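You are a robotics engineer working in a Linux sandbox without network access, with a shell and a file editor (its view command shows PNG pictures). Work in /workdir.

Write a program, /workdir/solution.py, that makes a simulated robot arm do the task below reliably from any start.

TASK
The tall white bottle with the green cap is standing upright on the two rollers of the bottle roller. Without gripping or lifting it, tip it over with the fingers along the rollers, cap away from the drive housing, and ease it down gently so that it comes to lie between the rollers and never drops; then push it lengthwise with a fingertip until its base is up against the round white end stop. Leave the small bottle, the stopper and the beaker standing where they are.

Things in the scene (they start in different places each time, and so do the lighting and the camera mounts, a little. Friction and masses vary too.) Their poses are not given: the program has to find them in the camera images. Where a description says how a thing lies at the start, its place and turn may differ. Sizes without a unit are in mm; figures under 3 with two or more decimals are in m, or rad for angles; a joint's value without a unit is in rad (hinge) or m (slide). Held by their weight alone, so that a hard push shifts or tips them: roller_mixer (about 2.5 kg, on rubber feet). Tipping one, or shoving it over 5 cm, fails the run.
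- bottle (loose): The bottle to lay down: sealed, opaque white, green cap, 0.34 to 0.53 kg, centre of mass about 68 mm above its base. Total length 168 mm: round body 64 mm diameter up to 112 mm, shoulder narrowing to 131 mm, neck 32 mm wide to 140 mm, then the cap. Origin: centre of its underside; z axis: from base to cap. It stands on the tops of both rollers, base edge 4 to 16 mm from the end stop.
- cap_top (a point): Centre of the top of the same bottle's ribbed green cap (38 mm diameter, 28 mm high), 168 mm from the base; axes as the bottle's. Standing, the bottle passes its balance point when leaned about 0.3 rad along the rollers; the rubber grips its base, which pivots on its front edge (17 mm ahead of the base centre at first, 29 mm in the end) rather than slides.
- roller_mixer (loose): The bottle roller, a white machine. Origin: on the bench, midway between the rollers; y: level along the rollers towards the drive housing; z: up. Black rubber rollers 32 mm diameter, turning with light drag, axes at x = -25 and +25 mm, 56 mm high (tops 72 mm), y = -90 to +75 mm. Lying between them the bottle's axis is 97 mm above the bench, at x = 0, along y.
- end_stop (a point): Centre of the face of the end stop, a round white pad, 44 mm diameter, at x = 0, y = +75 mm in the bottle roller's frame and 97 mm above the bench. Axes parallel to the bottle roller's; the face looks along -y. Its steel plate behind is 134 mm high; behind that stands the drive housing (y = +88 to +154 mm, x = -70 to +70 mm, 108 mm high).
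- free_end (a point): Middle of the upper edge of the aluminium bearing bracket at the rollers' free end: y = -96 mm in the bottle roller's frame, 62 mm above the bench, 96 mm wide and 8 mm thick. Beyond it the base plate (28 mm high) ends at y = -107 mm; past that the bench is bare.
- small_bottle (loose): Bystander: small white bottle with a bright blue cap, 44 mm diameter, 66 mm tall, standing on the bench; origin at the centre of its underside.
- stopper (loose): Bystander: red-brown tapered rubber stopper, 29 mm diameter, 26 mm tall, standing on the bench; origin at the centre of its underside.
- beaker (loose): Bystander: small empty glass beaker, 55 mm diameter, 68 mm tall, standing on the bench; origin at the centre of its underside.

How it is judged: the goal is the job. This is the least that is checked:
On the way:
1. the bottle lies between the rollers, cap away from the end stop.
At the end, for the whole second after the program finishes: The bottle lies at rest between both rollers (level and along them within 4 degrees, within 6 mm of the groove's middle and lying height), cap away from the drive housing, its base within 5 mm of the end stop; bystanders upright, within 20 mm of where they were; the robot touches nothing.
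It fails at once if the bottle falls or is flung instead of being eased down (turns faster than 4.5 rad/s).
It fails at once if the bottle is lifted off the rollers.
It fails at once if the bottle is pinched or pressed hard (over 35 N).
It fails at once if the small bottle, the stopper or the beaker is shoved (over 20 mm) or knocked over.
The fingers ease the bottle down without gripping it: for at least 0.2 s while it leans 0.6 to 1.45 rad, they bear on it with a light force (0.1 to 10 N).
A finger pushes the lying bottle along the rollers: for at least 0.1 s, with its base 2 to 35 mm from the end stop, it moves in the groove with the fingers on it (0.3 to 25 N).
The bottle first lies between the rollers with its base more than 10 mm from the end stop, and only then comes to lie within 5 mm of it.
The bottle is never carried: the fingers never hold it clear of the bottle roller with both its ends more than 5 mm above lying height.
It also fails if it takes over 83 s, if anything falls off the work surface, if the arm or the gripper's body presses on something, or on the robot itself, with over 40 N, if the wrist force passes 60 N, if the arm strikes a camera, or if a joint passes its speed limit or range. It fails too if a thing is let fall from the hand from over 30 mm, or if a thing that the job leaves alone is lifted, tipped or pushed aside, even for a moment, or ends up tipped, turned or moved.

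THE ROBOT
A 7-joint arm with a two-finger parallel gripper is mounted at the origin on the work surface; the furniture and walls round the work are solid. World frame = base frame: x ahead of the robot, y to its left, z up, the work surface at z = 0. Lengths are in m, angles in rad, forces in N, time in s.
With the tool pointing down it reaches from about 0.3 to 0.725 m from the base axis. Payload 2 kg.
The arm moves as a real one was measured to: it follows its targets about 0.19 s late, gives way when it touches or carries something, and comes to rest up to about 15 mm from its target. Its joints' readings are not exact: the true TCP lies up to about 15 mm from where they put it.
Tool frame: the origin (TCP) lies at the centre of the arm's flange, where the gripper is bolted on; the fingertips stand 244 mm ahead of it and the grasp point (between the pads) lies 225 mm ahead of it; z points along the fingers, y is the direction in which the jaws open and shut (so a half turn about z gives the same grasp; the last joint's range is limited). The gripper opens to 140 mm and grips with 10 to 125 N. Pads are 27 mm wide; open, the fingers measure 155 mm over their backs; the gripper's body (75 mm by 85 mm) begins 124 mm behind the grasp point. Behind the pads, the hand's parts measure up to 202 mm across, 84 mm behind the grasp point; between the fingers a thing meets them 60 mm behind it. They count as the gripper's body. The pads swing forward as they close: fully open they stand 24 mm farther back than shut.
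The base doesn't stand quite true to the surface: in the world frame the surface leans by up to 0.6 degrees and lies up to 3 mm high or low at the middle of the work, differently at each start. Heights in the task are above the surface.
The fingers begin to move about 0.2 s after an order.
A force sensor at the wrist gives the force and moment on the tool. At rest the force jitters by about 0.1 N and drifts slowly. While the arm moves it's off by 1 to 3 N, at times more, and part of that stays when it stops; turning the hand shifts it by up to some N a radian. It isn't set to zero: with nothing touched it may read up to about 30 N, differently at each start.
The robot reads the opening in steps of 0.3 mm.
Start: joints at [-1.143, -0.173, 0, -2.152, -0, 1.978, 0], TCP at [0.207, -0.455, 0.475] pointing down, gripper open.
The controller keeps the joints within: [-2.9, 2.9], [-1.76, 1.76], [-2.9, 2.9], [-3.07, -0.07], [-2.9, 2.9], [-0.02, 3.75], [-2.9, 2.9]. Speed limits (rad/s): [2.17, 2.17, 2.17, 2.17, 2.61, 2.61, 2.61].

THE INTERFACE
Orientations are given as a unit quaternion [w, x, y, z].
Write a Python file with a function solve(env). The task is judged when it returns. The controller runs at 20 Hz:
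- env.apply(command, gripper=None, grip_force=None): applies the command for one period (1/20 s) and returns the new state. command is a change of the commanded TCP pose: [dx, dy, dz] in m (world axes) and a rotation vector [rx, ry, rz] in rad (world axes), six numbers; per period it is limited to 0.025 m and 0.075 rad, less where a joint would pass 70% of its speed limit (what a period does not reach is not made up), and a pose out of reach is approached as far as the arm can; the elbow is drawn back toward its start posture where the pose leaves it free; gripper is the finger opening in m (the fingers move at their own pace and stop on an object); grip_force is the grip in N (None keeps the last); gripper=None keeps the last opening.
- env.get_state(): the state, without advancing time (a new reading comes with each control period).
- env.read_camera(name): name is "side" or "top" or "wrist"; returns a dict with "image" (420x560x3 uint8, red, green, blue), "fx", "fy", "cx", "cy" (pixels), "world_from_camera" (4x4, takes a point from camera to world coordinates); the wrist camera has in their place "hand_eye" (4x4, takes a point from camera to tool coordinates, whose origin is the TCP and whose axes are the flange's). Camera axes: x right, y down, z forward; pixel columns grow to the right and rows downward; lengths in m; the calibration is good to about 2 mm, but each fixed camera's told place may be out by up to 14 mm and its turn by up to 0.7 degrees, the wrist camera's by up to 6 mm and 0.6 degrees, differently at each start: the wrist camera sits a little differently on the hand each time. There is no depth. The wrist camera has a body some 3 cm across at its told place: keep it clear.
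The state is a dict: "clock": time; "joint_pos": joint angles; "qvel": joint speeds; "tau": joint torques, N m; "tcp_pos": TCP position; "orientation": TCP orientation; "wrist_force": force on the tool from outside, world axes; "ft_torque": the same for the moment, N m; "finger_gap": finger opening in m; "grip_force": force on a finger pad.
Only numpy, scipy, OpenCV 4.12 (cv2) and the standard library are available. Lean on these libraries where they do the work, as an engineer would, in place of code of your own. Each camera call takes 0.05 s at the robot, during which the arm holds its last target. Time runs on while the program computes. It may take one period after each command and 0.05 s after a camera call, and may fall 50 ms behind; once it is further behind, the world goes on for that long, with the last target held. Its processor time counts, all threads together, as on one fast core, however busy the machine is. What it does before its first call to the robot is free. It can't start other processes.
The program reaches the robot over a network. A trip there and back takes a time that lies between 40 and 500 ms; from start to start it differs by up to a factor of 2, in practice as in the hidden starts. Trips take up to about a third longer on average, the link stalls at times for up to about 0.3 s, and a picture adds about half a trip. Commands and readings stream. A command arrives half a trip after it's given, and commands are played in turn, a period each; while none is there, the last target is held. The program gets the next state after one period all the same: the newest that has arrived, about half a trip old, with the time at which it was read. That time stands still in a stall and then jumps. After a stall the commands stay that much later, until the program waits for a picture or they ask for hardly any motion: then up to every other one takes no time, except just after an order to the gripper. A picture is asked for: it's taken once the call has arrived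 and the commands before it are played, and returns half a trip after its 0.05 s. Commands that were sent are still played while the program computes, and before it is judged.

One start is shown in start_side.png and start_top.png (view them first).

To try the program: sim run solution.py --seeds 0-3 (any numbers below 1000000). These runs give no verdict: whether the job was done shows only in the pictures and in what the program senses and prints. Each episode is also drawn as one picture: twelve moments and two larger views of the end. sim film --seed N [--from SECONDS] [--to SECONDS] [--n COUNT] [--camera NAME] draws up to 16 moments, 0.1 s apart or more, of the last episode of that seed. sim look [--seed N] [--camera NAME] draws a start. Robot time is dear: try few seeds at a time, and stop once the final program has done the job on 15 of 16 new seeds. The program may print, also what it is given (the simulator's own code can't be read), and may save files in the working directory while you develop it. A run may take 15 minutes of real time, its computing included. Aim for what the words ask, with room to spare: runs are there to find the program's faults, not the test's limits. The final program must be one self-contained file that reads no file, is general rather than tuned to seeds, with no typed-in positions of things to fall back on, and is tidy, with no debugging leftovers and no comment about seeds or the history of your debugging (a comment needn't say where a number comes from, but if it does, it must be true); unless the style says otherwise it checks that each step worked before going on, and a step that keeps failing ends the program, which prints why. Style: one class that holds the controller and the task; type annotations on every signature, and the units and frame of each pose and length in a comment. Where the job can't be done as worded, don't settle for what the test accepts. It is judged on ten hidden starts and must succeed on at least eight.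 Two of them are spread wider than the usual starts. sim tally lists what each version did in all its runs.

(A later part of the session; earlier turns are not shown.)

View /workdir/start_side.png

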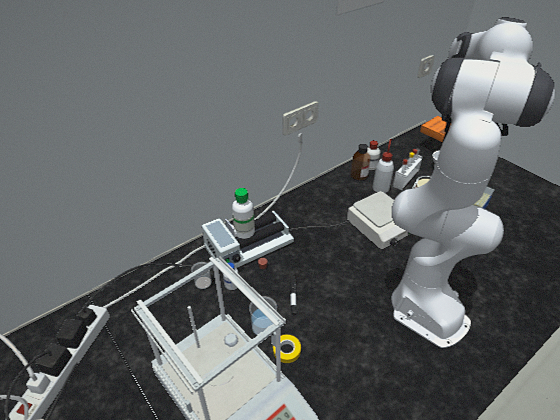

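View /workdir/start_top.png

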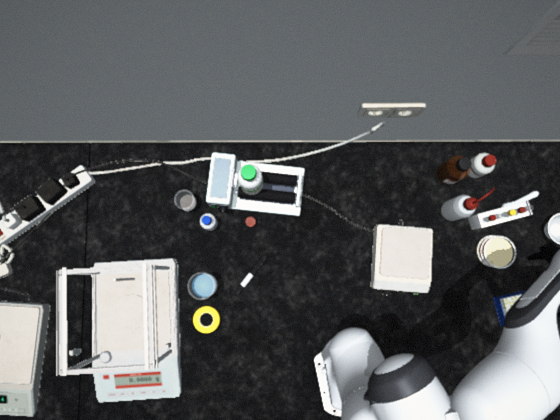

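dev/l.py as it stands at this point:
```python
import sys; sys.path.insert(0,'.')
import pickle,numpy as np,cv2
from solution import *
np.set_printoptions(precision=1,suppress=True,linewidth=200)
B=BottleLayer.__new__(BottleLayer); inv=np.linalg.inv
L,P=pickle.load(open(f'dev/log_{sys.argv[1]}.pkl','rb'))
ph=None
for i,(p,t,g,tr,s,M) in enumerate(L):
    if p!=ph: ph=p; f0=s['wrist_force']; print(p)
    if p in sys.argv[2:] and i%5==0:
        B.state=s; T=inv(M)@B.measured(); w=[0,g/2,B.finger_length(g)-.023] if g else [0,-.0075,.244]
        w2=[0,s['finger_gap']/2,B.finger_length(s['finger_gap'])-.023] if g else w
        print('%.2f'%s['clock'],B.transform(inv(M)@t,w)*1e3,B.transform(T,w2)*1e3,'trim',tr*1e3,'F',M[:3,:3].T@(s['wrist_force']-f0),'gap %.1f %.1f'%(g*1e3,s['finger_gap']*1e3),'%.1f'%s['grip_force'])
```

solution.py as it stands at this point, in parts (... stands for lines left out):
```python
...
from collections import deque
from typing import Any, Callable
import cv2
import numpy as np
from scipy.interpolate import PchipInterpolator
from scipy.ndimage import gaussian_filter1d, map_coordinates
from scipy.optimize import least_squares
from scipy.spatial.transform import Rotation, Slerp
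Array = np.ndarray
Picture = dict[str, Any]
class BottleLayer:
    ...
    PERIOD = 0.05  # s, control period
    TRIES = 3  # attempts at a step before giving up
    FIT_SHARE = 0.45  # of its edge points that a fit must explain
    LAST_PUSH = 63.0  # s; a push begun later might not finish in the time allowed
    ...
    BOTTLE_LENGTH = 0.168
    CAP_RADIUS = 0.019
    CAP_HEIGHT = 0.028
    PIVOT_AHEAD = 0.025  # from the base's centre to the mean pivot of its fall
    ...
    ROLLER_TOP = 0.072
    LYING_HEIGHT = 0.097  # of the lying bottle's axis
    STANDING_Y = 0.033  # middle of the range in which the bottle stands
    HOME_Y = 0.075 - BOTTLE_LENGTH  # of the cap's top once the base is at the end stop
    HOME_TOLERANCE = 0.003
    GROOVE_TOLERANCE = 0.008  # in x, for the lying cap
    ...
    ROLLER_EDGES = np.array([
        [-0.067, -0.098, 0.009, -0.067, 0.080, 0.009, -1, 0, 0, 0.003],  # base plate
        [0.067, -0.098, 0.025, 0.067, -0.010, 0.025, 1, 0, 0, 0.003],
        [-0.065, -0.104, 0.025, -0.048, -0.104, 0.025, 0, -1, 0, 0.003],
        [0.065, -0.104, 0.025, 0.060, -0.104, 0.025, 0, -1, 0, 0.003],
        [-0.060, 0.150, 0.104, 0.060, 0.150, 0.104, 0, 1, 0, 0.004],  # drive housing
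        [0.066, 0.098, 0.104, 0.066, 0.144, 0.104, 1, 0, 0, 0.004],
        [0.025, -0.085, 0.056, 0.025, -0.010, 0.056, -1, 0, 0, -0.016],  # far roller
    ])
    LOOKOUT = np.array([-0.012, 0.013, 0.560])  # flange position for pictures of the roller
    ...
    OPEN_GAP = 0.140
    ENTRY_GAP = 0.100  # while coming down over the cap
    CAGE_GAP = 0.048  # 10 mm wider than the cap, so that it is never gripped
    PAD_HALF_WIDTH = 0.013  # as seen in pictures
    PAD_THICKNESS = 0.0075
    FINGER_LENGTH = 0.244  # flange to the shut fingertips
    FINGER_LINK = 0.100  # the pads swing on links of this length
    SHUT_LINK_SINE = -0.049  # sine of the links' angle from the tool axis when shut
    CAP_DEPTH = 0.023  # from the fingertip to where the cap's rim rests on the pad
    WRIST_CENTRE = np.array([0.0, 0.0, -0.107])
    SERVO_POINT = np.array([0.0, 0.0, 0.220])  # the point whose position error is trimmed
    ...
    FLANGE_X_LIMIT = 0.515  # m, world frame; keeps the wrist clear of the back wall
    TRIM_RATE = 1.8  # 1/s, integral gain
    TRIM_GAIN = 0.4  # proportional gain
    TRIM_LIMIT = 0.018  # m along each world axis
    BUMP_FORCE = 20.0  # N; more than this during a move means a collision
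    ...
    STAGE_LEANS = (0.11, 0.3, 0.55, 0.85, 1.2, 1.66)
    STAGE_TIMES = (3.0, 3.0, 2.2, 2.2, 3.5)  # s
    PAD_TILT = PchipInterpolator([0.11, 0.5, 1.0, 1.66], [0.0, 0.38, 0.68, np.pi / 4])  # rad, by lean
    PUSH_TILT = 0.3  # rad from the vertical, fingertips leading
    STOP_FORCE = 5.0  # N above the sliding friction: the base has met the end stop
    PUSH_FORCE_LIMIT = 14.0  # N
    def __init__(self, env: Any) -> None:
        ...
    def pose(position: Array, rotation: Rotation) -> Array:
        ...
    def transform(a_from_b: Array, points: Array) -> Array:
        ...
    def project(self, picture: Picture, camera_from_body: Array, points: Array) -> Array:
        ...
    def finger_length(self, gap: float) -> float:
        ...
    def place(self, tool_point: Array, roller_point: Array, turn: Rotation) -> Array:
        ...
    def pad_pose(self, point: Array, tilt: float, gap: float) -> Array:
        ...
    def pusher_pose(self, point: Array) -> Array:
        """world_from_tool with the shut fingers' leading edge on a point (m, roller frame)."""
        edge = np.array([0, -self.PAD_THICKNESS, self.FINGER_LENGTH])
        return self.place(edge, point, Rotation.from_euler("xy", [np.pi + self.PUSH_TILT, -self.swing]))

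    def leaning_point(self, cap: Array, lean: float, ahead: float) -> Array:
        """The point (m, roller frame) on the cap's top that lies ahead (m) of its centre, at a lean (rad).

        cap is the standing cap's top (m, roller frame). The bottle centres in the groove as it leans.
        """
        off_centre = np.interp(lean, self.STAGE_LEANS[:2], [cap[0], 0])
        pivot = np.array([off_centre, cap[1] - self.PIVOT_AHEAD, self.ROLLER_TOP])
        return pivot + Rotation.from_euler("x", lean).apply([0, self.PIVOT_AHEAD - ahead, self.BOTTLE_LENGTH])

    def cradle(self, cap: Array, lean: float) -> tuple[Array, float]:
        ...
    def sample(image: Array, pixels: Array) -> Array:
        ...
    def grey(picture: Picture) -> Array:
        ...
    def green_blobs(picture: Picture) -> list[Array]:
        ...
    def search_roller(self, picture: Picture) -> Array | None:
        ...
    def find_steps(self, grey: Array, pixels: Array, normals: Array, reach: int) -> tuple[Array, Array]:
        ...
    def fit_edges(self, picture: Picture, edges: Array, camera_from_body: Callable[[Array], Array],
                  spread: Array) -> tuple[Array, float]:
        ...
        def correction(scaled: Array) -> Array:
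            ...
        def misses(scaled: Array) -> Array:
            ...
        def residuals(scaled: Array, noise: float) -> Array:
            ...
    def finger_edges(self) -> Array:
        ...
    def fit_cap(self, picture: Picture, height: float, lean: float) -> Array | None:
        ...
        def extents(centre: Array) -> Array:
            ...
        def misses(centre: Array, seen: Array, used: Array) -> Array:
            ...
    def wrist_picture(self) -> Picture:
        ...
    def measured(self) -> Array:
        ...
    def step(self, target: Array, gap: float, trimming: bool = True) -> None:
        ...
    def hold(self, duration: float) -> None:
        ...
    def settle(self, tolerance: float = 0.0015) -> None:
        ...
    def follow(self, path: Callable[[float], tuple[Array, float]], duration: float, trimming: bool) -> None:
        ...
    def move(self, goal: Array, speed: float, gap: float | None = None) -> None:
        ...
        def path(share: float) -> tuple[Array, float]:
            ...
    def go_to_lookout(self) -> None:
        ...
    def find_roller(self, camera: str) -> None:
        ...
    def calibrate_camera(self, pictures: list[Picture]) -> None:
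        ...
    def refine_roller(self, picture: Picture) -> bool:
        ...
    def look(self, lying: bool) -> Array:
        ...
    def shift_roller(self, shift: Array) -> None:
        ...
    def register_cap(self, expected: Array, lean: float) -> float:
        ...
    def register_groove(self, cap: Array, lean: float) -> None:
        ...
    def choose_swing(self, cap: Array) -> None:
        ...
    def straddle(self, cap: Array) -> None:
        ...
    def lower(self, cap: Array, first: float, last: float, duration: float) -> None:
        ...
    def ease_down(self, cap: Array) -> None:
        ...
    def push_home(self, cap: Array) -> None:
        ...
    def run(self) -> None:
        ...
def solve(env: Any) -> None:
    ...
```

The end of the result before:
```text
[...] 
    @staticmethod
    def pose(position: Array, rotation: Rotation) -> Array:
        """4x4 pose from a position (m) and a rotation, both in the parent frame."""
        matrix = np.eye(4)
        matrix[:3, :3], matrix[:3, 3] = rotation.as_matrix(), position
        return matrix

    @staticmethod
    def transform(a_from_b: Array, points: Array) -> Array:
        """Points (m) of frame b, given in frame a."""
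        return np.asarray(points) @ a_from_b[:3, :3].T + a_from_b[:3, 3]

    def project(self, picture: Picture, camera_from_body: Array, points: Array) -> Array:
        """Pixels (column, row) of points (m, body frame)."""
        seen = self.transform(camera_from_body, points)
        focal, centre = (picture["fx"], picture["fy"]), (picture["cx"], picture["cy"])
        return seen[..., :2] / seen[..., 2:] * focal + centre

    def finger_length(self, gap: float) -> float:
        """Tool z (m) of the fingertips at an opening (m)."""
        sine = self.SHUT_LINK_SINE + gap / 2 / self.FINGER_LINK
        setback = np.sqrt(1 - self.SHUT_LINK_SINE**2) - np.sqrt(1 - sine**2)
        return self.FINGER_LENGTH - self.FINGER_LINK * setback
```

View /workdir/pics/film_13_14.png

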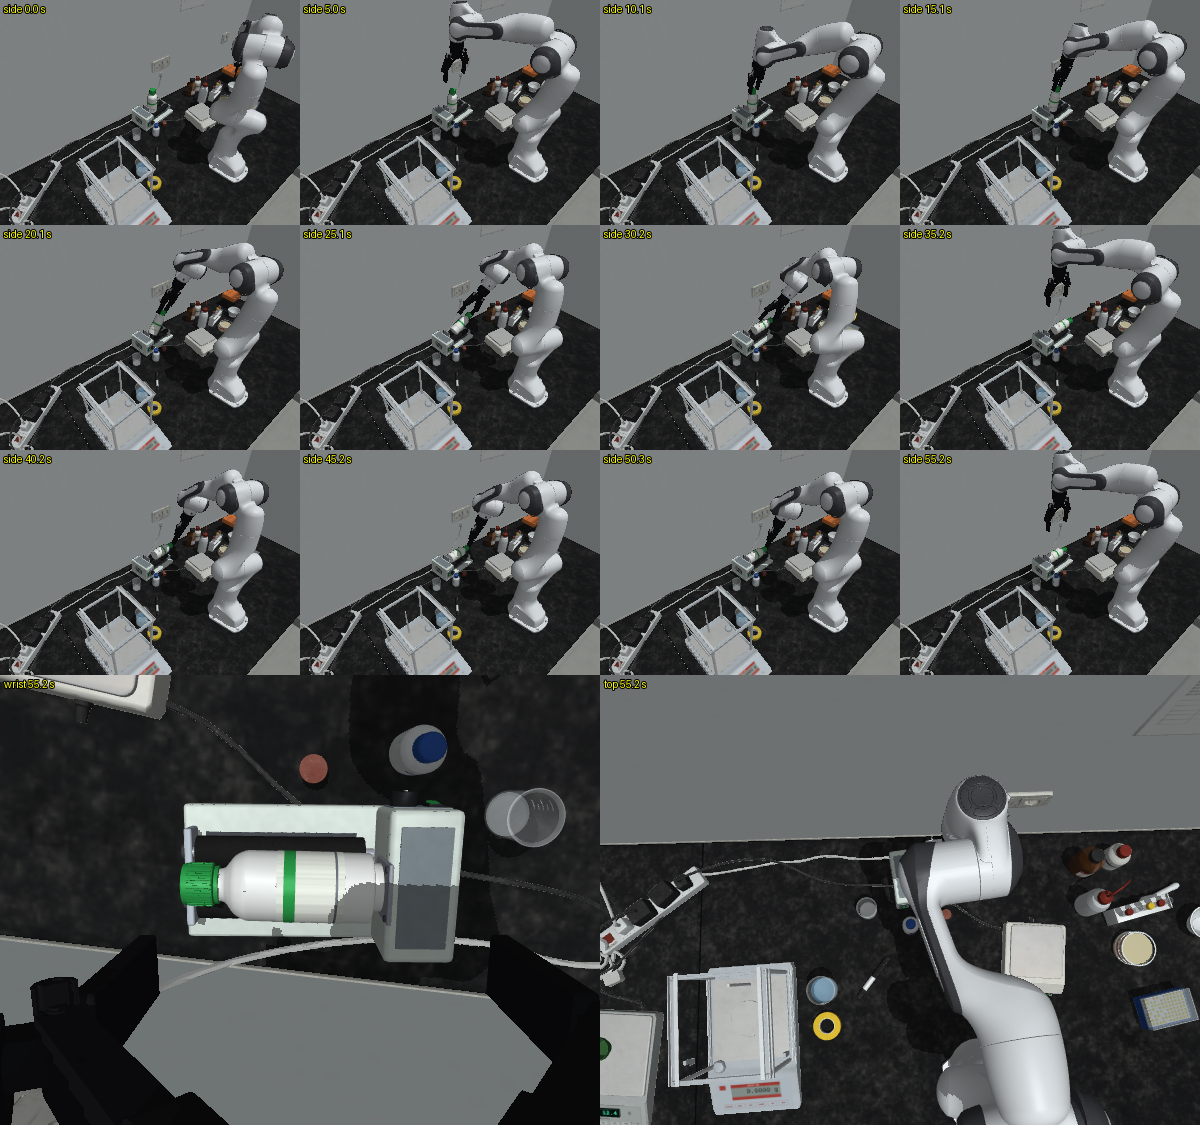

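```bash
cd /workdir; python3 - <<'E'
s=open('solution.py').read()
def rep(a,b):
    global s
    assert s.count(a)==1,a
    s=s.replace(a,b)
rep("np.interp(lean, self.STAGE_LEANS[:2], [cap[0], 0])","cap[0] * np.interp(lean, [0.11, 0.3, 0.55, 1.2], [1, -1, -1, 0])")
rep("""cap is the standing cap's top (m, roller frame). The bottle centres in the groove as it leans.""","""cap is the standing cap's top (m, roller frame). A bottle that stands off centre first
        tips across the groove's middle, then settles into it.""")
open('solution.py','w').write(s)
E
python3 dev/l.py 525_045 ease_down | cut -c1-150 | sed -n 25,45p
sim film --seed 103 --from 16.2 --to 17.7 --n 16 --camera wrist; sim film --seed 102 --from 30 --to 42 --n 12 --camera side; sed -n 130,600p solution.py
```

```text
13.93 [  0.4 -36.7 234.3] [  1.5 -39.4 234.3] trim [-1.6 -1.5 -1.9] F [-0.1  0.1 -0.2] gap 48.0 48.0 0.1
14.39 [  2.1 -36.7 234.3] [  3.2 -40.1 234.2] trim [-1.8 -1.3 -1.9] F [ 0.1  0.3 -0.2] gap 48.0 48.0 0.1
14.63 [  1.  -36.7 234.3] [  3.1 -40.  234.1] trim [-2.4  0.2 -1.7] F [ 0.1 -0.2 -0.5] gap 48.0 48.0 0.1
14.88 [  0.4 -36.7 234.3] [  3.  -38.6 233.9] trim [-2.5  1.4 -1.4] F [ 0.5 -0.1 -0. ] gap 48.0 48.0 0.1
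15.14 [  0.4 -37.7 234. ] [  3.1 -37.2 233.9] trim [-2.7  2.  -1.1] F [ 0.7 -0.1 -0.3] gap 48.0 48.0 0.1
15.39 [  0.4 -40.  233.4] [  2.9 -37.9 233.6] trim [-3.4  2.2 -0.8] F [ 0.2 -0.1 -0.7] gap 48.0 48.0 0.1
15.64 [  0.4 -43.4 232.3] [  2.7 -39.9 233. ] trim [-4.5  2.  -0.5] F [ 0.4  0.1 -0.4] gap 48.0 48.0 0.0
15.88 [  0.4 -47.7 230.9] [  1.9 -43.8 232.3] trim [-5.5  1.9 -0.3] F [-0.2  0.4 -0.4] gap 48.0 48.0 0.0
16.07 [  0.4 -52.5 229.1] [  0.5 -47.4 231.9] trim [-6.   1.8 -0.3] F [-0.2  0.3 -0.1] gap 48.0 48.0 0.0
16.39 [  0.4 -57.6 227.1] [ -1.5 -53.3 230.2] trim [-5.7  1.9 -0.4] F [ 0.3 -0.2 -0.4] gap 48.0 48.0 0.0
16.64 [  0.4 -62.5 224.9] [ -2.3 -54.4 228.2] trim [-4.9  2.  -0.4] F [ 1.1  1.1 -0.4] gap 48.0 48.0 0.0
16.89 [  0.4 -67.  222.8] [ -3.8 -60.3 224.3] trim [-3.4  2.   0.2] F [ 0.2 -1.3  0.7] gap 48.0 48.0 0.1
17.14 [  0.4 -70.7 220.9] [ -3.5 -65.1 222.1] trim [-1.6  1.9  1.3] F [ 0.4 -0.5 -0. ] gap 48.0 48.0 0.1
17.38 [  0.4 -73.5 219.5] [ -1.9 -69.2 220.9] trim [-0.2  1.8  2.2] F [ 0.1  0.5 -0.6] gap 48.0 48.0 0.1
17.63 [  0.4 -75.1 218.6] [ -0.4 -73.1 219.9] trim [0.3 1.7 2.5] F [-0.3 -0.4 -0.8] gap 48.0 48.0 0.1
17.88 [  0.4 -75.5 218.4] [  0.2 -75.8 218.7] trim [0.4 1.7 2.7] F [-0.9  0.1 -0.9] gap 48.0 48.0 0.2
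18.13 [  0.4 -75.5 218.4] [ -0.  -77.6 217.7] trim [0.4 1.7 2.7] F [ 0.2 -0.2 -0.7] gap 48.0 48.0 0.2
18.68 [  2.9 -75.5 218.4] [  3.1 -78.2 217.7] trim [0.3 2.1 2.9] F [-0.1 -0.2 -0.7] gap 48.0 48.0 0.2
18.93 [  0.7 -75.5 218.4] [  3.1 -77.7 217.8] trim [0.1 3.2 3.4] F [ 0.2 -0.6 -0.5] gap 48.0 48.0 0.2
19.18 [  0.4 -76.  218.1] [  3.1 -77.6 217.8] trim [0.  4.  3.8] F [ 0.1 -0.9 -0.2] gap 48.4 48.0 0.2
19.43 [  0.4 -78.9 216.3] [  2.7 -77.4 217.9] trim [-0.4  4.6  4.2] F [ 0.1 -0.6  0.1] gap 50.9 48.3 0.2
picture: /workdir/pics/part_2_103.png
picture: /workdir/pics/part_3_102.png

    def place(self, tool_point: Array, roller_point: Array, turn: Rotation) -> Array:
        """world_from_tool that puts tool_point (m, tool frame) on roller_point (m, roller frame).

        turn is the tool's orientation in the roller frame.
        """
        return self.world_from_roller @ self.pose(roller_point - turn.apply(tool_point), turn)

    def pad_pose(self, point: Array, tilt: float, gap: float) -> Array:
        """world_from_tool with the front pad's resting spot on a point (m, roller frame).

        The pad is tilted (rad) the way the bottle falls; the swing turns it in its own plane.
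        """
        spot = np.array([0, gap / 2, self.finger_length(gap) - self.CAP_DEPTH])
        return self.place(spot, point, Rotation.from_euler("XY", [np.pi + tilt, self.swing]))

    def pusher_pose(self, point: Array) -> Array:
        """world_from_tool with the shut fingers' leading edge on a point (m, roller frame)."""
        edge = np.array([0, -self.PAD_THICKNESS, self.FINGER_LENGTH])
        return self.place(edge, point, Rotation.from_euler("xy", [np.pi + self.PUSH_TILT, -self.swing]))

    def leaning_point(self, cap: Array, lean: float, ahead: float) -> Array:
        """The point (m, roller frame) on the cap's top that lies ahead (m) of its centre, at a lean (rad).

        cap is the standing cap's top (m, roller frame). A bottle that stands off centre first
        tips across the groove's middle, then settles into it.
        """
        off_centre = cap[0] * np.interp(lean, [0.11, 0.3, 0.55, 1.2], [1, -1, -1, 0])
        pivot = np.array([off_centre, cap[1] - self.PIVOT_AHEAD, self.ROLLER_TOP])
        return pivot + Rotation.from_euler("x", lean).apply([0, self.PIVOT_AHEAD - ahead, self.BOTTLE_LENGTH])

    def cradle(self, cap: Array, lean: float) -> tuple[Array, float]:
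        """world_from_tool and opening (m) with which the front pad bears the bottle at a lean (rad).

        cap is the standing cap's top (m, roller frame). The cage is narrow around the balance
        point; after that the rear pad opens out of the bottle's way.
        """
        gap = float(np.interp(lean, [0.55, 1.3], [self.CAGE_GAP, self.OPEN_GAP]))
        rim = self.leaning_point(cap, lean, self.CAP_RADIUS)
        return self.pad_pose(rim, float(self.PAD_TILT(lean)), gap), gap

    # ---------------------------------------------------------------- perception

    @staticmethod
    def sample(image: Array, pixels: Array) -> Array:
        """Interpolated values of a grey image at pixels (column, row)."""
        return map_coordinates(image, [pixels[..., 1], pixels[..., 0]], order=1, mode="nearest")

    @staticmethod
    def grey(picture: Picture) -> Array:
        """The picture's brightness."""
        return cv2.cvtColor(picture["image"].astype(np.float32), cv2.COLOR_RGB2GRAY)

    @staticmethod
    def green_blobs(picture: Picture) -> list[Array]:
        """Outlines (pixels) of the cap-coloured patches, largest first."""
        hsv = cv2.cvtColor(cv2.GaussianBlur(picture["image"], (3, 3), 0), cv2.COLOR_RGB2HSV)
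        mask = cv2.inRange(hsv, (50, 90, 32), (85, 255, 255))
        mask = cv2.morphologyEx(mask, cv2.MORPH_OPEN, np.ones((5, 5), np.uint8))
        outlines, _ = cv2.findContours(mask, cv2.RETR_EXTERNAL, cv2.CHAIN_APPROX_NONE)
        return sorted((outline[:, 0] for outline in outlines), key=cv2.contourArea, reverse=True)

    def search_roller(self, picture: Picture) -> Array | None:
        """Rough world_from_roller: turn a bright and dark template about each cap-sized green patch.

        The drive housing is looked for on the robot's left.
        """
        strip, across = np.linspace(-0.095, -0.015, 9), np.linspace(-0.055, 0.055, 9)  # m, roller frame
        bright = [(x, y, 0.028) for x in (-0.061, 0.063) for y in strip]
        bright += [(x, y, 0.108) for x in across for y in (0.105, 0.140)]
        dark = [(x, y, 0.056) for x in (-0.025, 0.025) for y in strip[2:]]
        dark += [(x, y, 0.028) for x in (-0.084, 0.084) for y in strip]
        dark += [(x, y, z) for x in across for y, z in ((-0.124, 0.028), (0.171, 0.108))]
        shade = np.log(self.grey(picture) + 10)
        world_from_camera = picture["world_from_camera"]
        camera_from_world = np.linalg.inv(world_from_camera)
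        eye = world_from_camera[:3, 3]
        cap_z = self.ROLLER_TOP + self.BOTTLE_LENGTH - self.CAP_HEIGHT / 2
        best_contrast, best = 0.5, None
        for blob in self.green_blobs(picture):
            (column, row), radius = cv2.minEnclosingCircle(blob)
            ray = world_from_camera[:3, :3] @ [
                (column - picture["cx"]) / picture["fx"], (row - picture["cy"]) / picture["fy"], 1]
            depth = (cap_z - eye[2]) / ray[2]
            if not 0.7 < radius * depth / picture["fx"] / self.CAP_RADIUS < 1.6:
                continue
            foot = (eye + depth * ray) * [1, 1, 0]
            for yaw in np.arange(-1.0, 1.0, 0.02):
                turn = Rotation.from_euler("z", yaw)
                guess = self.pose(foot - turn.apply([0, self.STANDING_Y, 0]), turn)
                shades = self.sample(shade, self.project(picture, camera_from_world @ guess, bright + dark))
                contrast = shades[:len(bright)].mean() - shades[len(bright):].mean()
                if contrast > best_contrast:
                    best_contrast, best = contrast, guess
        return best

    def find_steps(self, grey: Array, pixels: Array, normals: Array, reach: int) -> tuple[Array, Array]:
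        """The bright-to-dark step within reach (pixels) along each normal, and whether there is one."""
        offsets = np.arange(-reach, reach + 0.1, 0.25)
        lines = pixels[:, None] + offsets[:, None] * normals[:, None]
        sideways = normals[:, None, ::-1] * [1, -1]
        profiles = np.mean([self.sample(grey, lines + k * sideways) for k in (-1, 0, 1)], axis=0)
        drop = -gaussian_filter1d(profiles, 3, order=1, mode="nearest")
        relative = drop / (gaussian_filter1d(profiles, 10, mode="nearest") + 10)
        # The relative drop picks the edge whatever the lighting; the plain drop places it.
        near = np.abs(offsets - offsets[relative.argmax(axis=1), None]) <= 1.5
        peak = np.where(near, drop, -np.inf).argmax(axis=1)
        found = (relative.max(axis=1) > 0.02) & (peak > 0) & (peak < len(offsets) - 1)
        return lines[np.arange(len(lines)), peak], found

    def fit_edges(self, picture: Picture, edges: Array, camera_from_body: Callable[[Array], Array],
                  spread: Array) -> tuple[Array, float]:
        """Fit a body's edges (m, body frame; rows as in ROLLER_EDGES) to a picture.

        camera_from_body gives the body's pose for a 4x4 correction, whose expected size is
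        spread (3 x m, 3 x rad). Returns the correction and the share of edge points that it
        explains, taking the worst of the directions in which edges run.
        """
        def correction(scaled: Array) -> Array:
            return self.pose(scaled[:3] * spread[:3], Rotation.from_rotvec(scaled[3:] * spread[3:]))

        def misses(scaled: Array) -> Array:
            moved = self.project(picture, camera_from_body(correction(scaled)), points)
            return np.sum((moved - steps) * normals, axis=1)[found]

        def residuals(scaled: Array, noise: float) -> Array:
            miss = misses(scaled) / noise  # Cauchy loss on the edges, none on the prior
            return np.r_[np.sign(miss) * np.sqrt(np.log1p(miss**2)), scaled]

        counts = np.clip(np.linalg.norm(edges[:, 3:6] - edges[:, :3], axis=1) / 0.003, 8, 30).astype(int)
        rows = np.repeat(edges, counts, axis=0)
        along = rows[:, 3:6] - rows[:, :3]
        axis = rows[:, :3] + along * np.concatenate([np.linspace(0, 1, n) for n in counts])[:, None]
        grey = self.grey(picture)
        estimate = np.zeros(6)
        for reach in (20, 12, 6, 3, 3):  # pixels
            view = camera_from_body(correction(estimate))
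            darkward = np.cross(along, axis - np.linalg.inv(view)[:3, 3])
            darkward *= np.sign(np.sum(darkward * rows[:, 6:9], axis=1))[:, None]
            darkward /= np.linalg.norm(darkward, axis=1)[:, None]
            points = axis + darkward * rows[:, 9:]
            pixels = self.project(picture, view, points)
            normals = (self.project(picture, view, points + 0.01 * along) - pixels)[:, ::-1] * [1, -1]
            beyond = self.project(picture, view, points + 0.001 * darkward) - pixels
            normals *= (np.sign(np.sum(normals * beyond, axis=1)) / np.linalg.norm(normals, axis=1))[:, None]
            steps, found = self.find_steps(grey, pixels, normals, reach)
            estimate = least_squares(residuals, estimate, args=(reach / 6,), max_nfev=25).x
        explained = found.copy()
        explained[found] = np.abs(misses(estimate)) < 1.5
        runs = np.abs(along).argmax(axis=1)
        return correction(estimate), min(explained[runs == run].mean() for run in set(runs))

    def finger_edges(self) -> Array:
        """Outline of the open pads as the wrist camera sees it (m, tool frame)."""
        half, tip = self.PAD_HALF_WIDTH, self.finger_length(self.OPEN_GAP)
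        rows = []
        for side in (-1, 1):
            face, back = side * self.OPEN_GAP / 2, side * (self.OPEN_GAP / 2 + self.PAD_THICKNESS)
            rows += [
                [-0.8 * half, face, tip, 0.8 * half, face, tip, 0, side, 0, 0],
                [-half, face + side * 0.002, tip, -half, back - side * 0.002, tip, 1, 0, 0, 0],
                [-half, back, tip - 0.003, -half, back, tip - 0.030, 0, -side, 0, 0],
                [half, face, tip - 0.003, half, face, tip - 0.030, 0, side, 0, 0],
            ]
        return np.array(rows)

    def fit_cap(self, picture: Picture, height: float, lean: float) -> Array | None:
        """Centre of the cap's top (m, roller frame), or None if no cap is seen at that height (m) and lean (rad)."""
        angles = np.linspace(0, 2 * np.pi, 48, endpoint=False)
        directions = np.array([np.cos(angles), np.sin(angles)])
        rim = self.CAP_RADIUS * np.c_[directions.T, np.zeros_like(angles)]
        rims = np.r_[rim, rim - [0, 0, self.CAP_HEIGHT]]  # m, about the cap's top
        rims = Rotation.from_euler("x", lean).apply(rims)
        camera_from_roller = np.linalg.inv(picture["world_from_camera"]) @ self.world_from_roller

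        def extents(centre: Array) -> Array:
            return self.project(picture, camera_from_roller, rims + np.r_[centre, height]) @ directions

        def misses(centre: Array, seen: Array, used: Array) -> Array:
            return (extents(centre).max(axis=0) - seen)[used]

        for blob in self.green_blobs(picture):
            seen = (blob @ directions).max(axis=0) + 0.5  # pixels, out to the patch's border
            rough = least_squares(misses, np.zeros(2), args=(seen, np.full(len(seen), True)), x_scale=0.01)
            # The neck can hide the lower rim, so the upper rim alone gives the final answer.
            upper = extents(rough.x).argmax(axis=0) < len(rim)
            fit = least_squares(misses, rough.x, args=(seen, upper), x_scale=0.01, loss="soft_l1")
            if np.abs(rough.fun).mean() < 4 and np.abs(fit.fun).mean() < 2 and abs(fit.x[0]) < 0.03:
                return np.r_[fit.x, height]
        return None

    def wrist_picture(self) -> Picture:
        """A wrist picture, with the camera's pose added; the arm should be at rest."""
        picture = dict(self.env.read_camera("wrist"))
        self.hold(2 * self.PERIOD)
        picture["world_from_camera"] = self.measured() @ self.tool_from_camera
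        return picture

    # ------------------------------------------------------------------- control

    def measured(self) -> Array:
        """world_from_tool according to the joints."""
        return self.pose(self.state["tcp_pos"], Rotation.from_quat(self.state["orientation"], scalar_first=True))

    def step(self, target: Array, gap: float, trimming: bool = True) -> None:
        """Command world_from_tool and an opening (m) for one period.

        Joint friction leaves the fingers off their path, so that error is fed back as a trim.
        Lagging behind along the path is no error.
        """
        self.trail.append(self.transform(target, self.SERVO_POINT))
        if trimming and self.state["clock"] > self.reading_time:
            self.reading_time = self.state["clock"]
            errors = np.array(self.trail) - self.transform(self.measured(), self.SERVO_POINT)
            error = errors[np.linalg.norm(errors, axis=1).argmin()]
            travel = self.trail[-1] - self.trail[0]
            if np.linalg.norm(travel) > 0.001:
                error = error - travel * (error @ travel) / (travel @ travel)
            self.error += 0.5 * (error - self.error)
            self.trim = np.clip(self.trim + self.TRIM_RATE * self.PERIOD * error, -self.TRIM_LIMIT, self.TRIM_LIMIT)
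        command = target.copy()
        command[:3, 3] += self.trim + self.TRIM_GAIN * self.error
        turn = Rotation.from_matrix(command[:3, :3] @ self.commanded[:3, :3].T).as_rotvec()
        self.state = self.env.apply(np.r_[command[:3, 3] - self.commanded[:3, 3], turn],
                                    gripper=None if gap == self.gap else gap)
        self.target, self.commanded, self.gap = target, command, gap

    def hold(self, duration: float) -> None:
        """Keep the target and the trim for a duration (s)."""
        for _ in range(round(duration / self.PERIOD)):
            self.step(self.target, self.gap, trimming=False)

    def settle(self, tolerance: float = 0.0015) -> None:
        """Trim until the servo point is within a tolerance (m) of its target."""
        for _ in range(round(2.5 / self.PERIOD)):
            self.step(self.target, self.gap)
            error = np.linalg.norm(self.trail[-1] - self.transform(self.measured(), self.SERVO_POINT))
            if error < tolerance:
                break
        if error > 0.008:
            raise RuntimeError(f"the arm stays {error * 1000:.0f} mm from its target")
        self.hold(0.3)

    def follow(self, path: Callable[[float], tuple[Array, float]], duration: float, trimming: bool) -> None:
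        """Run smoothly along a path in a duration (s); it maps 0..1 to world_from_tool and opening (m)."""
        resting_force = self.state["wrist_force"]
        for phase in np.linspace(0, np.pi, round(duration / self.PERIOD) + 1)[1:]:
            self.step(*path((1 - np.cos(phase)) / 2), trimming)
            if np.linalg.norm(self.state["wrist_force"] - resting_force) > self.BUMP_FORCE:
                self.step(self.measured(), self.gap, trimming=False)
                raise RuntimeError("the hand ran into something")

    def move(self, goal: Array, speed: float, gap: float | None = None) -> None:
        """Move smoothly to world_from_tool at a mean speed (m/s), ordering an opening (m) at the start."""
        start = self.target
        turns = Rotation.from_matrix([start[:3, :3], goal[:3, :3]])
        slerp = Slerp([0, 1], turns)

        def path(share: float) -> tuple[Array, float]:
            position = start[:3, 3] + share * (goal[:3, 3] - start[:3, 3])
            return self.pose(position, slerp(share)), self.gap if gap is None else gap

        distance = np.linalg.norm(goal[:3, 3] - start[:3, 3])
        angle = (turns[1] * turns[0].inv()).magnitude()
        self.follow(path, max(distance / speed, angle / 0.5, 0.5), trimming=speed < 0.1)

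    def go_to_lookout(self) -> None:
        """Rise straight up, then take the open hand to its place above the roller."""
        self.world_from_roller = self.surveyed
        goal = self.place(np.zeros(3), self.LOOKOUT, Rotation.from_euler("x", np.pi))
        goal[0, 3] = min(goal[0, 3], self.FLANGE_X_LIMIT)
        raised = self.target.copy()
        raised[2, 3] = goal[2, 3] - 0.04
        if raised[2, 3] > self.target[2, 3]:
            self.move(raised, 0.2)
        self.move(goal, 0.22, self.OPEN_GAP)
        self.hold(0.8)

    # ---------------------------------------------------------------------- task

    def find_roller(self, camera: str) -> None:
        """Place the roller roughly with the "top" or the "wrist" camera."""
        for _ in range(self.TRIES):
            picture = self.wrist_picture() if camera == "wrist" else self.env.read_camera(camera)
            guess = self.search_roller(picture)
            if guess is not None:
                self.world_from_roller = self.surveyed = guess
                return
        raise RuntimeError(f"the {camera} camera does not show the bottle standing on the roller")

    def calibrate_camera(self, pictures: list[Picture]) -> None:
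        """Correct the wrist camera's mounting from the open pads, averaged over several backgrounds."""
        told = pictures[0]["hand_eye"]  # tool_from_camera
        for _ in range(self.TRIES):
            pictures = pictures + [self.env.read_camera("wrist")]
            mean = dict(pictures[0], image=np.mean([picture["image"] for picture in pictures], axis=0))
            correction, share = self.fit_edges(mean, self.finger_edges(), lambda c: np.linalg.inv(told @ c),
                                               np.repeat([0.003, 0.005], 3))
            if share >= self.FIT_SHARE:
                self.tool_from_camera = told @ correction
                return
        raise RuntimeError("the wrist camera does not show the fingers where they should be")

    def refine_roller(self, picture: Picture) -> bool:
        """Refine world_from_roller from a wrist picture; tells whether the outline fitted."""
        guess = self.world_from_roller
        upright = self.pose(guess[:3, 3], Rotation.from_euler("z", np.arctan2(guess[1, 0], guess[0, 0])))
        view = np.linalg.inv(picture["world_from_camera"]) @ upright
        correction, share = self.fit_edges(picture, self.ROLLER_EDGES, lambda c: view @ c,
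                                           np.array([0.01, 0.01, 0.01, 0.008, 0.008, 0.05]))
        if share < self.FIT_SHARE:
            return False
        self.world_from_roller = self.surveyed = upright @ correction
        return True

    def look(self, lying: bool) -> Array:
        """From the lookout, place the roller and return the cap's top (m, roller frame), lying or standing."""
        height, lean = (self.LYING_HEIGHT, np.pi / 2) if lying else (self.ROLLER_TOP + self.BOTTLE_LENGTH, 0)
        for _ in range(self.TRIES):
            picture = self.wrist_picture()
            cap = self.fit_cap(picture, height, lean) if self.refine_roller(picture) else None
            if cap is not None and not (lying and abs(cap[0]) > self.GROOVE_TOLERANCE):
                return cap
            self.go_to_lookout()
        raise RuntimeError(f"the bottle is not seen {'lying between' if lying else 'standing on'} the rollers")

    def shift_roller(self, shift: Array) -> None:
        """Move world_from_roller by a shift (m, roller frame)."""
        self.world_from_roller = self.world_from_roller @ self.pose(shift, Rotation.identity())

    def register_cap(self, expected: Array, lean: float) -> float:
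        """Shift the roller so that the untouched cap's top is where expected (m, roller frame).

        lean (rad) is the bottle's. Returns the size of the shift (m).
        """
        for _ in range(self.TRIES):
            seen = self.fit_cap(self.wrist_picture(), expected[2], lean)
            if seen is not None and np.linalg.norm(seen - expected) < 0.025:
                self.shift_roller(seen - expected)
                return float(np.linalg.norm(seen - expected))
        raise RuntimeError("the cap is not seen at the fingers")

    def register_groove(self, cap: Array, lean: float) -> None:
        """Shift the roller sideways to match its near edge, and check that the cap is in the cradle.

        The cap is no guide here, since it follows the pad. cap and lean are as for cradle.
        """
        for _ in range(self.TRIES):
            picture = self.wrist_picture()
            roller_from_tool = np.linalg.inv(self.world_from_roller) @ self.measured()
            roller_from_wrist = self.pose(self.transform(roller_from_tool, self.WRIST_CENTRE), Rotation.identity())
            wrist_from_roller = np.linalg.inv(roller_from_wrist)
            view = np.linalg.inv(picture["world_from_camera"]) @ self.world_from_roller @ roller_from_wrist
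            correction, share = self.fit_edges(picture, self.ROLLER_EDGES[:1], lambda c: view @ c @ wrist_from_roller,
                                               np.array([0.005, 0.001, 0.001, 0.003, 0.01, 0.01]))
            expected = self.leaning_point(cap, lean, 0)
            seen = self.fit_cap(picture, expected[2], lean)
            if share >= self.FIT_SHARE and seen is not None and abs(seen[1] - expected[1]) < 0.025:
                moved = self.transform(roller_from_wrist @ correction @ wrist_from_roller, expected)
                self.shift_roller((moved - expected) * [1, 0, 0])
                return
        raise RuntimeError("the cap is not seen in the fingers above the rollers")

    def choose_swing(self, cap: Array) -> None:
        """Lean the hand off the wall enough for the whole fall of the cap's top (m, roller frame)."""
        self.swing = 0.0
        flange_x = max(self.cradle(cap, lean)[0][0, 3] for lean in self.STAGE_LEANS)
        lever = self.finger_length(self.OPEN_GAP) - self.CAP_DEPTH
        self.swing = float(np.arcsin(np.clip((flange_x - self.FLANGE_X_LIMIT) / lever, 0, 0.5)))

    def straddle(self, cap: Array) -> None:
        """Bring the parted pads down around the standing cap's top (m, roller frame)."""
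        above = self.cradle(cap, self.STAGE_LEANS[0])[0]
        above[2, 3] += self.CAP_DEPTH + 0.015
        self.move(above, 0.1, self.ENTRY_GAP)
        for _ in range(self.TRIES + 1):
            self.move(self.cradle(cap, self.STAGE_LEANS[0])[0], 0.035)
            self.settle(0.002)
            if self.register_cap(cap, 0) < 0.003:
                return
        raise RuntimeError("the pads do not come to centre on the cap")

    def lower(self, cap: Array, first: float, last: float, duration: float) -> None:
        """Take the cradle from one lean (rad) to another in a duration (s); cap is as for cradle."""
        self.move(self.cradle(cap, first)[0], 0.02)
        self.follow(lambda share: self.cradle(cap, first + share * (last - first)), duration, trimming=True)

    def ease_down(self, cap: Array) -> None:
        """Tip and lower the bottle, given its standing cap's top (m, roller frame), and slip the pad out."""
        # The rear pad makes first contact by closing, while the arm is at rest and well centred.
        still = self.target
        self.follow(lambda share: (still, self.ENTRY_GAP + share * (self.CAGE_GAP - self.ENTRY_GAP)), 1.5, False)
        for first, last, duration in zip(self.STAGE_LEANS, self.STAGE_LEANS[1:], self.STAGE_TIMES):
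            self.lower(cap, first, last, duration)
            if last < np.pi / 2:
                self.hold(0.3)
                self.register_groove(cap, last)
        self.settle(0.004)
        clear = self.leaning_point(cap, np.pi / 2, self.CAP_RADIUS) + [0, -0.026, 0.018]  # m, roller frame
        self.move(self.pad_pose(clear, np.pi / 6, self.OPEN_GAP), 0.035)
        self.settle(0.005)

    def push_home(self, cap: Array) -> None:
        """Push the lying cap's top (m, roller frame) until the wrist feels the end stop, then back off."""
        start = np.array([0, cap[1] - 0.010, self.LYING_HEIGHT])  # m, roller frame
        self.move(self.pusher_pose(start + [0, -0.006, 0.065]), 0.18, self.ENTRY_GAP)
        self.hold(0.5)
        self.register_cap(cap * [0, 1, 1], np.pi / 2)
        self.move(self.pusher_pose(start + [0, -0.006, 0.05]), 0.05, gap=0.0)
        self.move(self.pusher_pose(start), 0.05)
        self.settle(0.0025)

        axis = self.world_from_roller[:3, 1]  # the push's direction, world frame
        resting_force = self.state["wrist_force"]
        origin = self.transform(self.target, self.SERVO_POINT)  # m, world frame
        forces: deque[float] = deque(maxlen=3)
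        point = start.copy()
        while point[1] < self.HOME_Y + 0.045:  # the arm gives way, so the target runs ahead
            forces.append((resting_force - self.state["wrist_force"]) @ axis)
            reached = start[1] + (self.transform(self.measured(), self.SERVO_POINT) - origin) @ axis
            remaining = self.HOME_Y - reached  # m along the rollers
            if remaining > 0.01 and reached > cap[1] + 0.008:
                self.sliding.append(forces[-1])
            stop_force = self.PUSH_FORCE_LIMIT
            if remaining < 0.01 and self.sliding:
                stop_force = min(stop_force, np.median(self.sliding) + self.STOP_FORCE)
            if np.mean(forces) > stop_force or remaining < -0.01:
                break
            point[1] += self.PERIOD * (0.015 if remaining > 0.012 else 0.006)
            self.step(self.pusher_pose(point), 0.0)
        self.move(self.pusher_pose(np.array([0, reached - 0.02, self.LYING_HEIGHT])), 0.04)
        self.hold(0.3)

    def run(self) -> None:
        """Do the whole task, looking at the outcome of each step."""
        self.find_roller("top")
        first_picture = self.env.read_camera("wrist")
        self.go_to_lookout()
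        self.calibrate_camera([first_picture])
        self.find_roller("wrist")
        cap = self.look(lying=False)  # m, roller frame

        self.choose_swing(cap)
        self.straddle(cap)
        self.ease_down(cap)
        self.go_to_lookout()
        cap = self.look(lying=True)

        for _ in range(self.TRIES):
            self.push_home(cap)
            self.go_to_lookout()
            cap = self.look(lying=True)
            short = self.HOME_Y - cap[1]  # m from the base to the end stop
            if short < self.HOME_TOLERANCE:
                print(f"Done: the bottle lies between the rollers, its base {short * 1000:.1f} mm from the end stop.")
                return
            if self.state["clock"] > self.LAST_PUSH:
                break
        raise RuntimeError(f"the base stays {short * 1000:.0f} mm from the end stop")


def solve(env: Any) -> None:
    """Lay the bottle down and push it home, or print why that could not be done."""
    try:
        BottleLayer(env).run()
    except RuntimeError as reason:
        print(f"Stopped: {reason}.")
```

View /workdir/pics/part_2_103.png

View /workdir/pics/part_3_102.png

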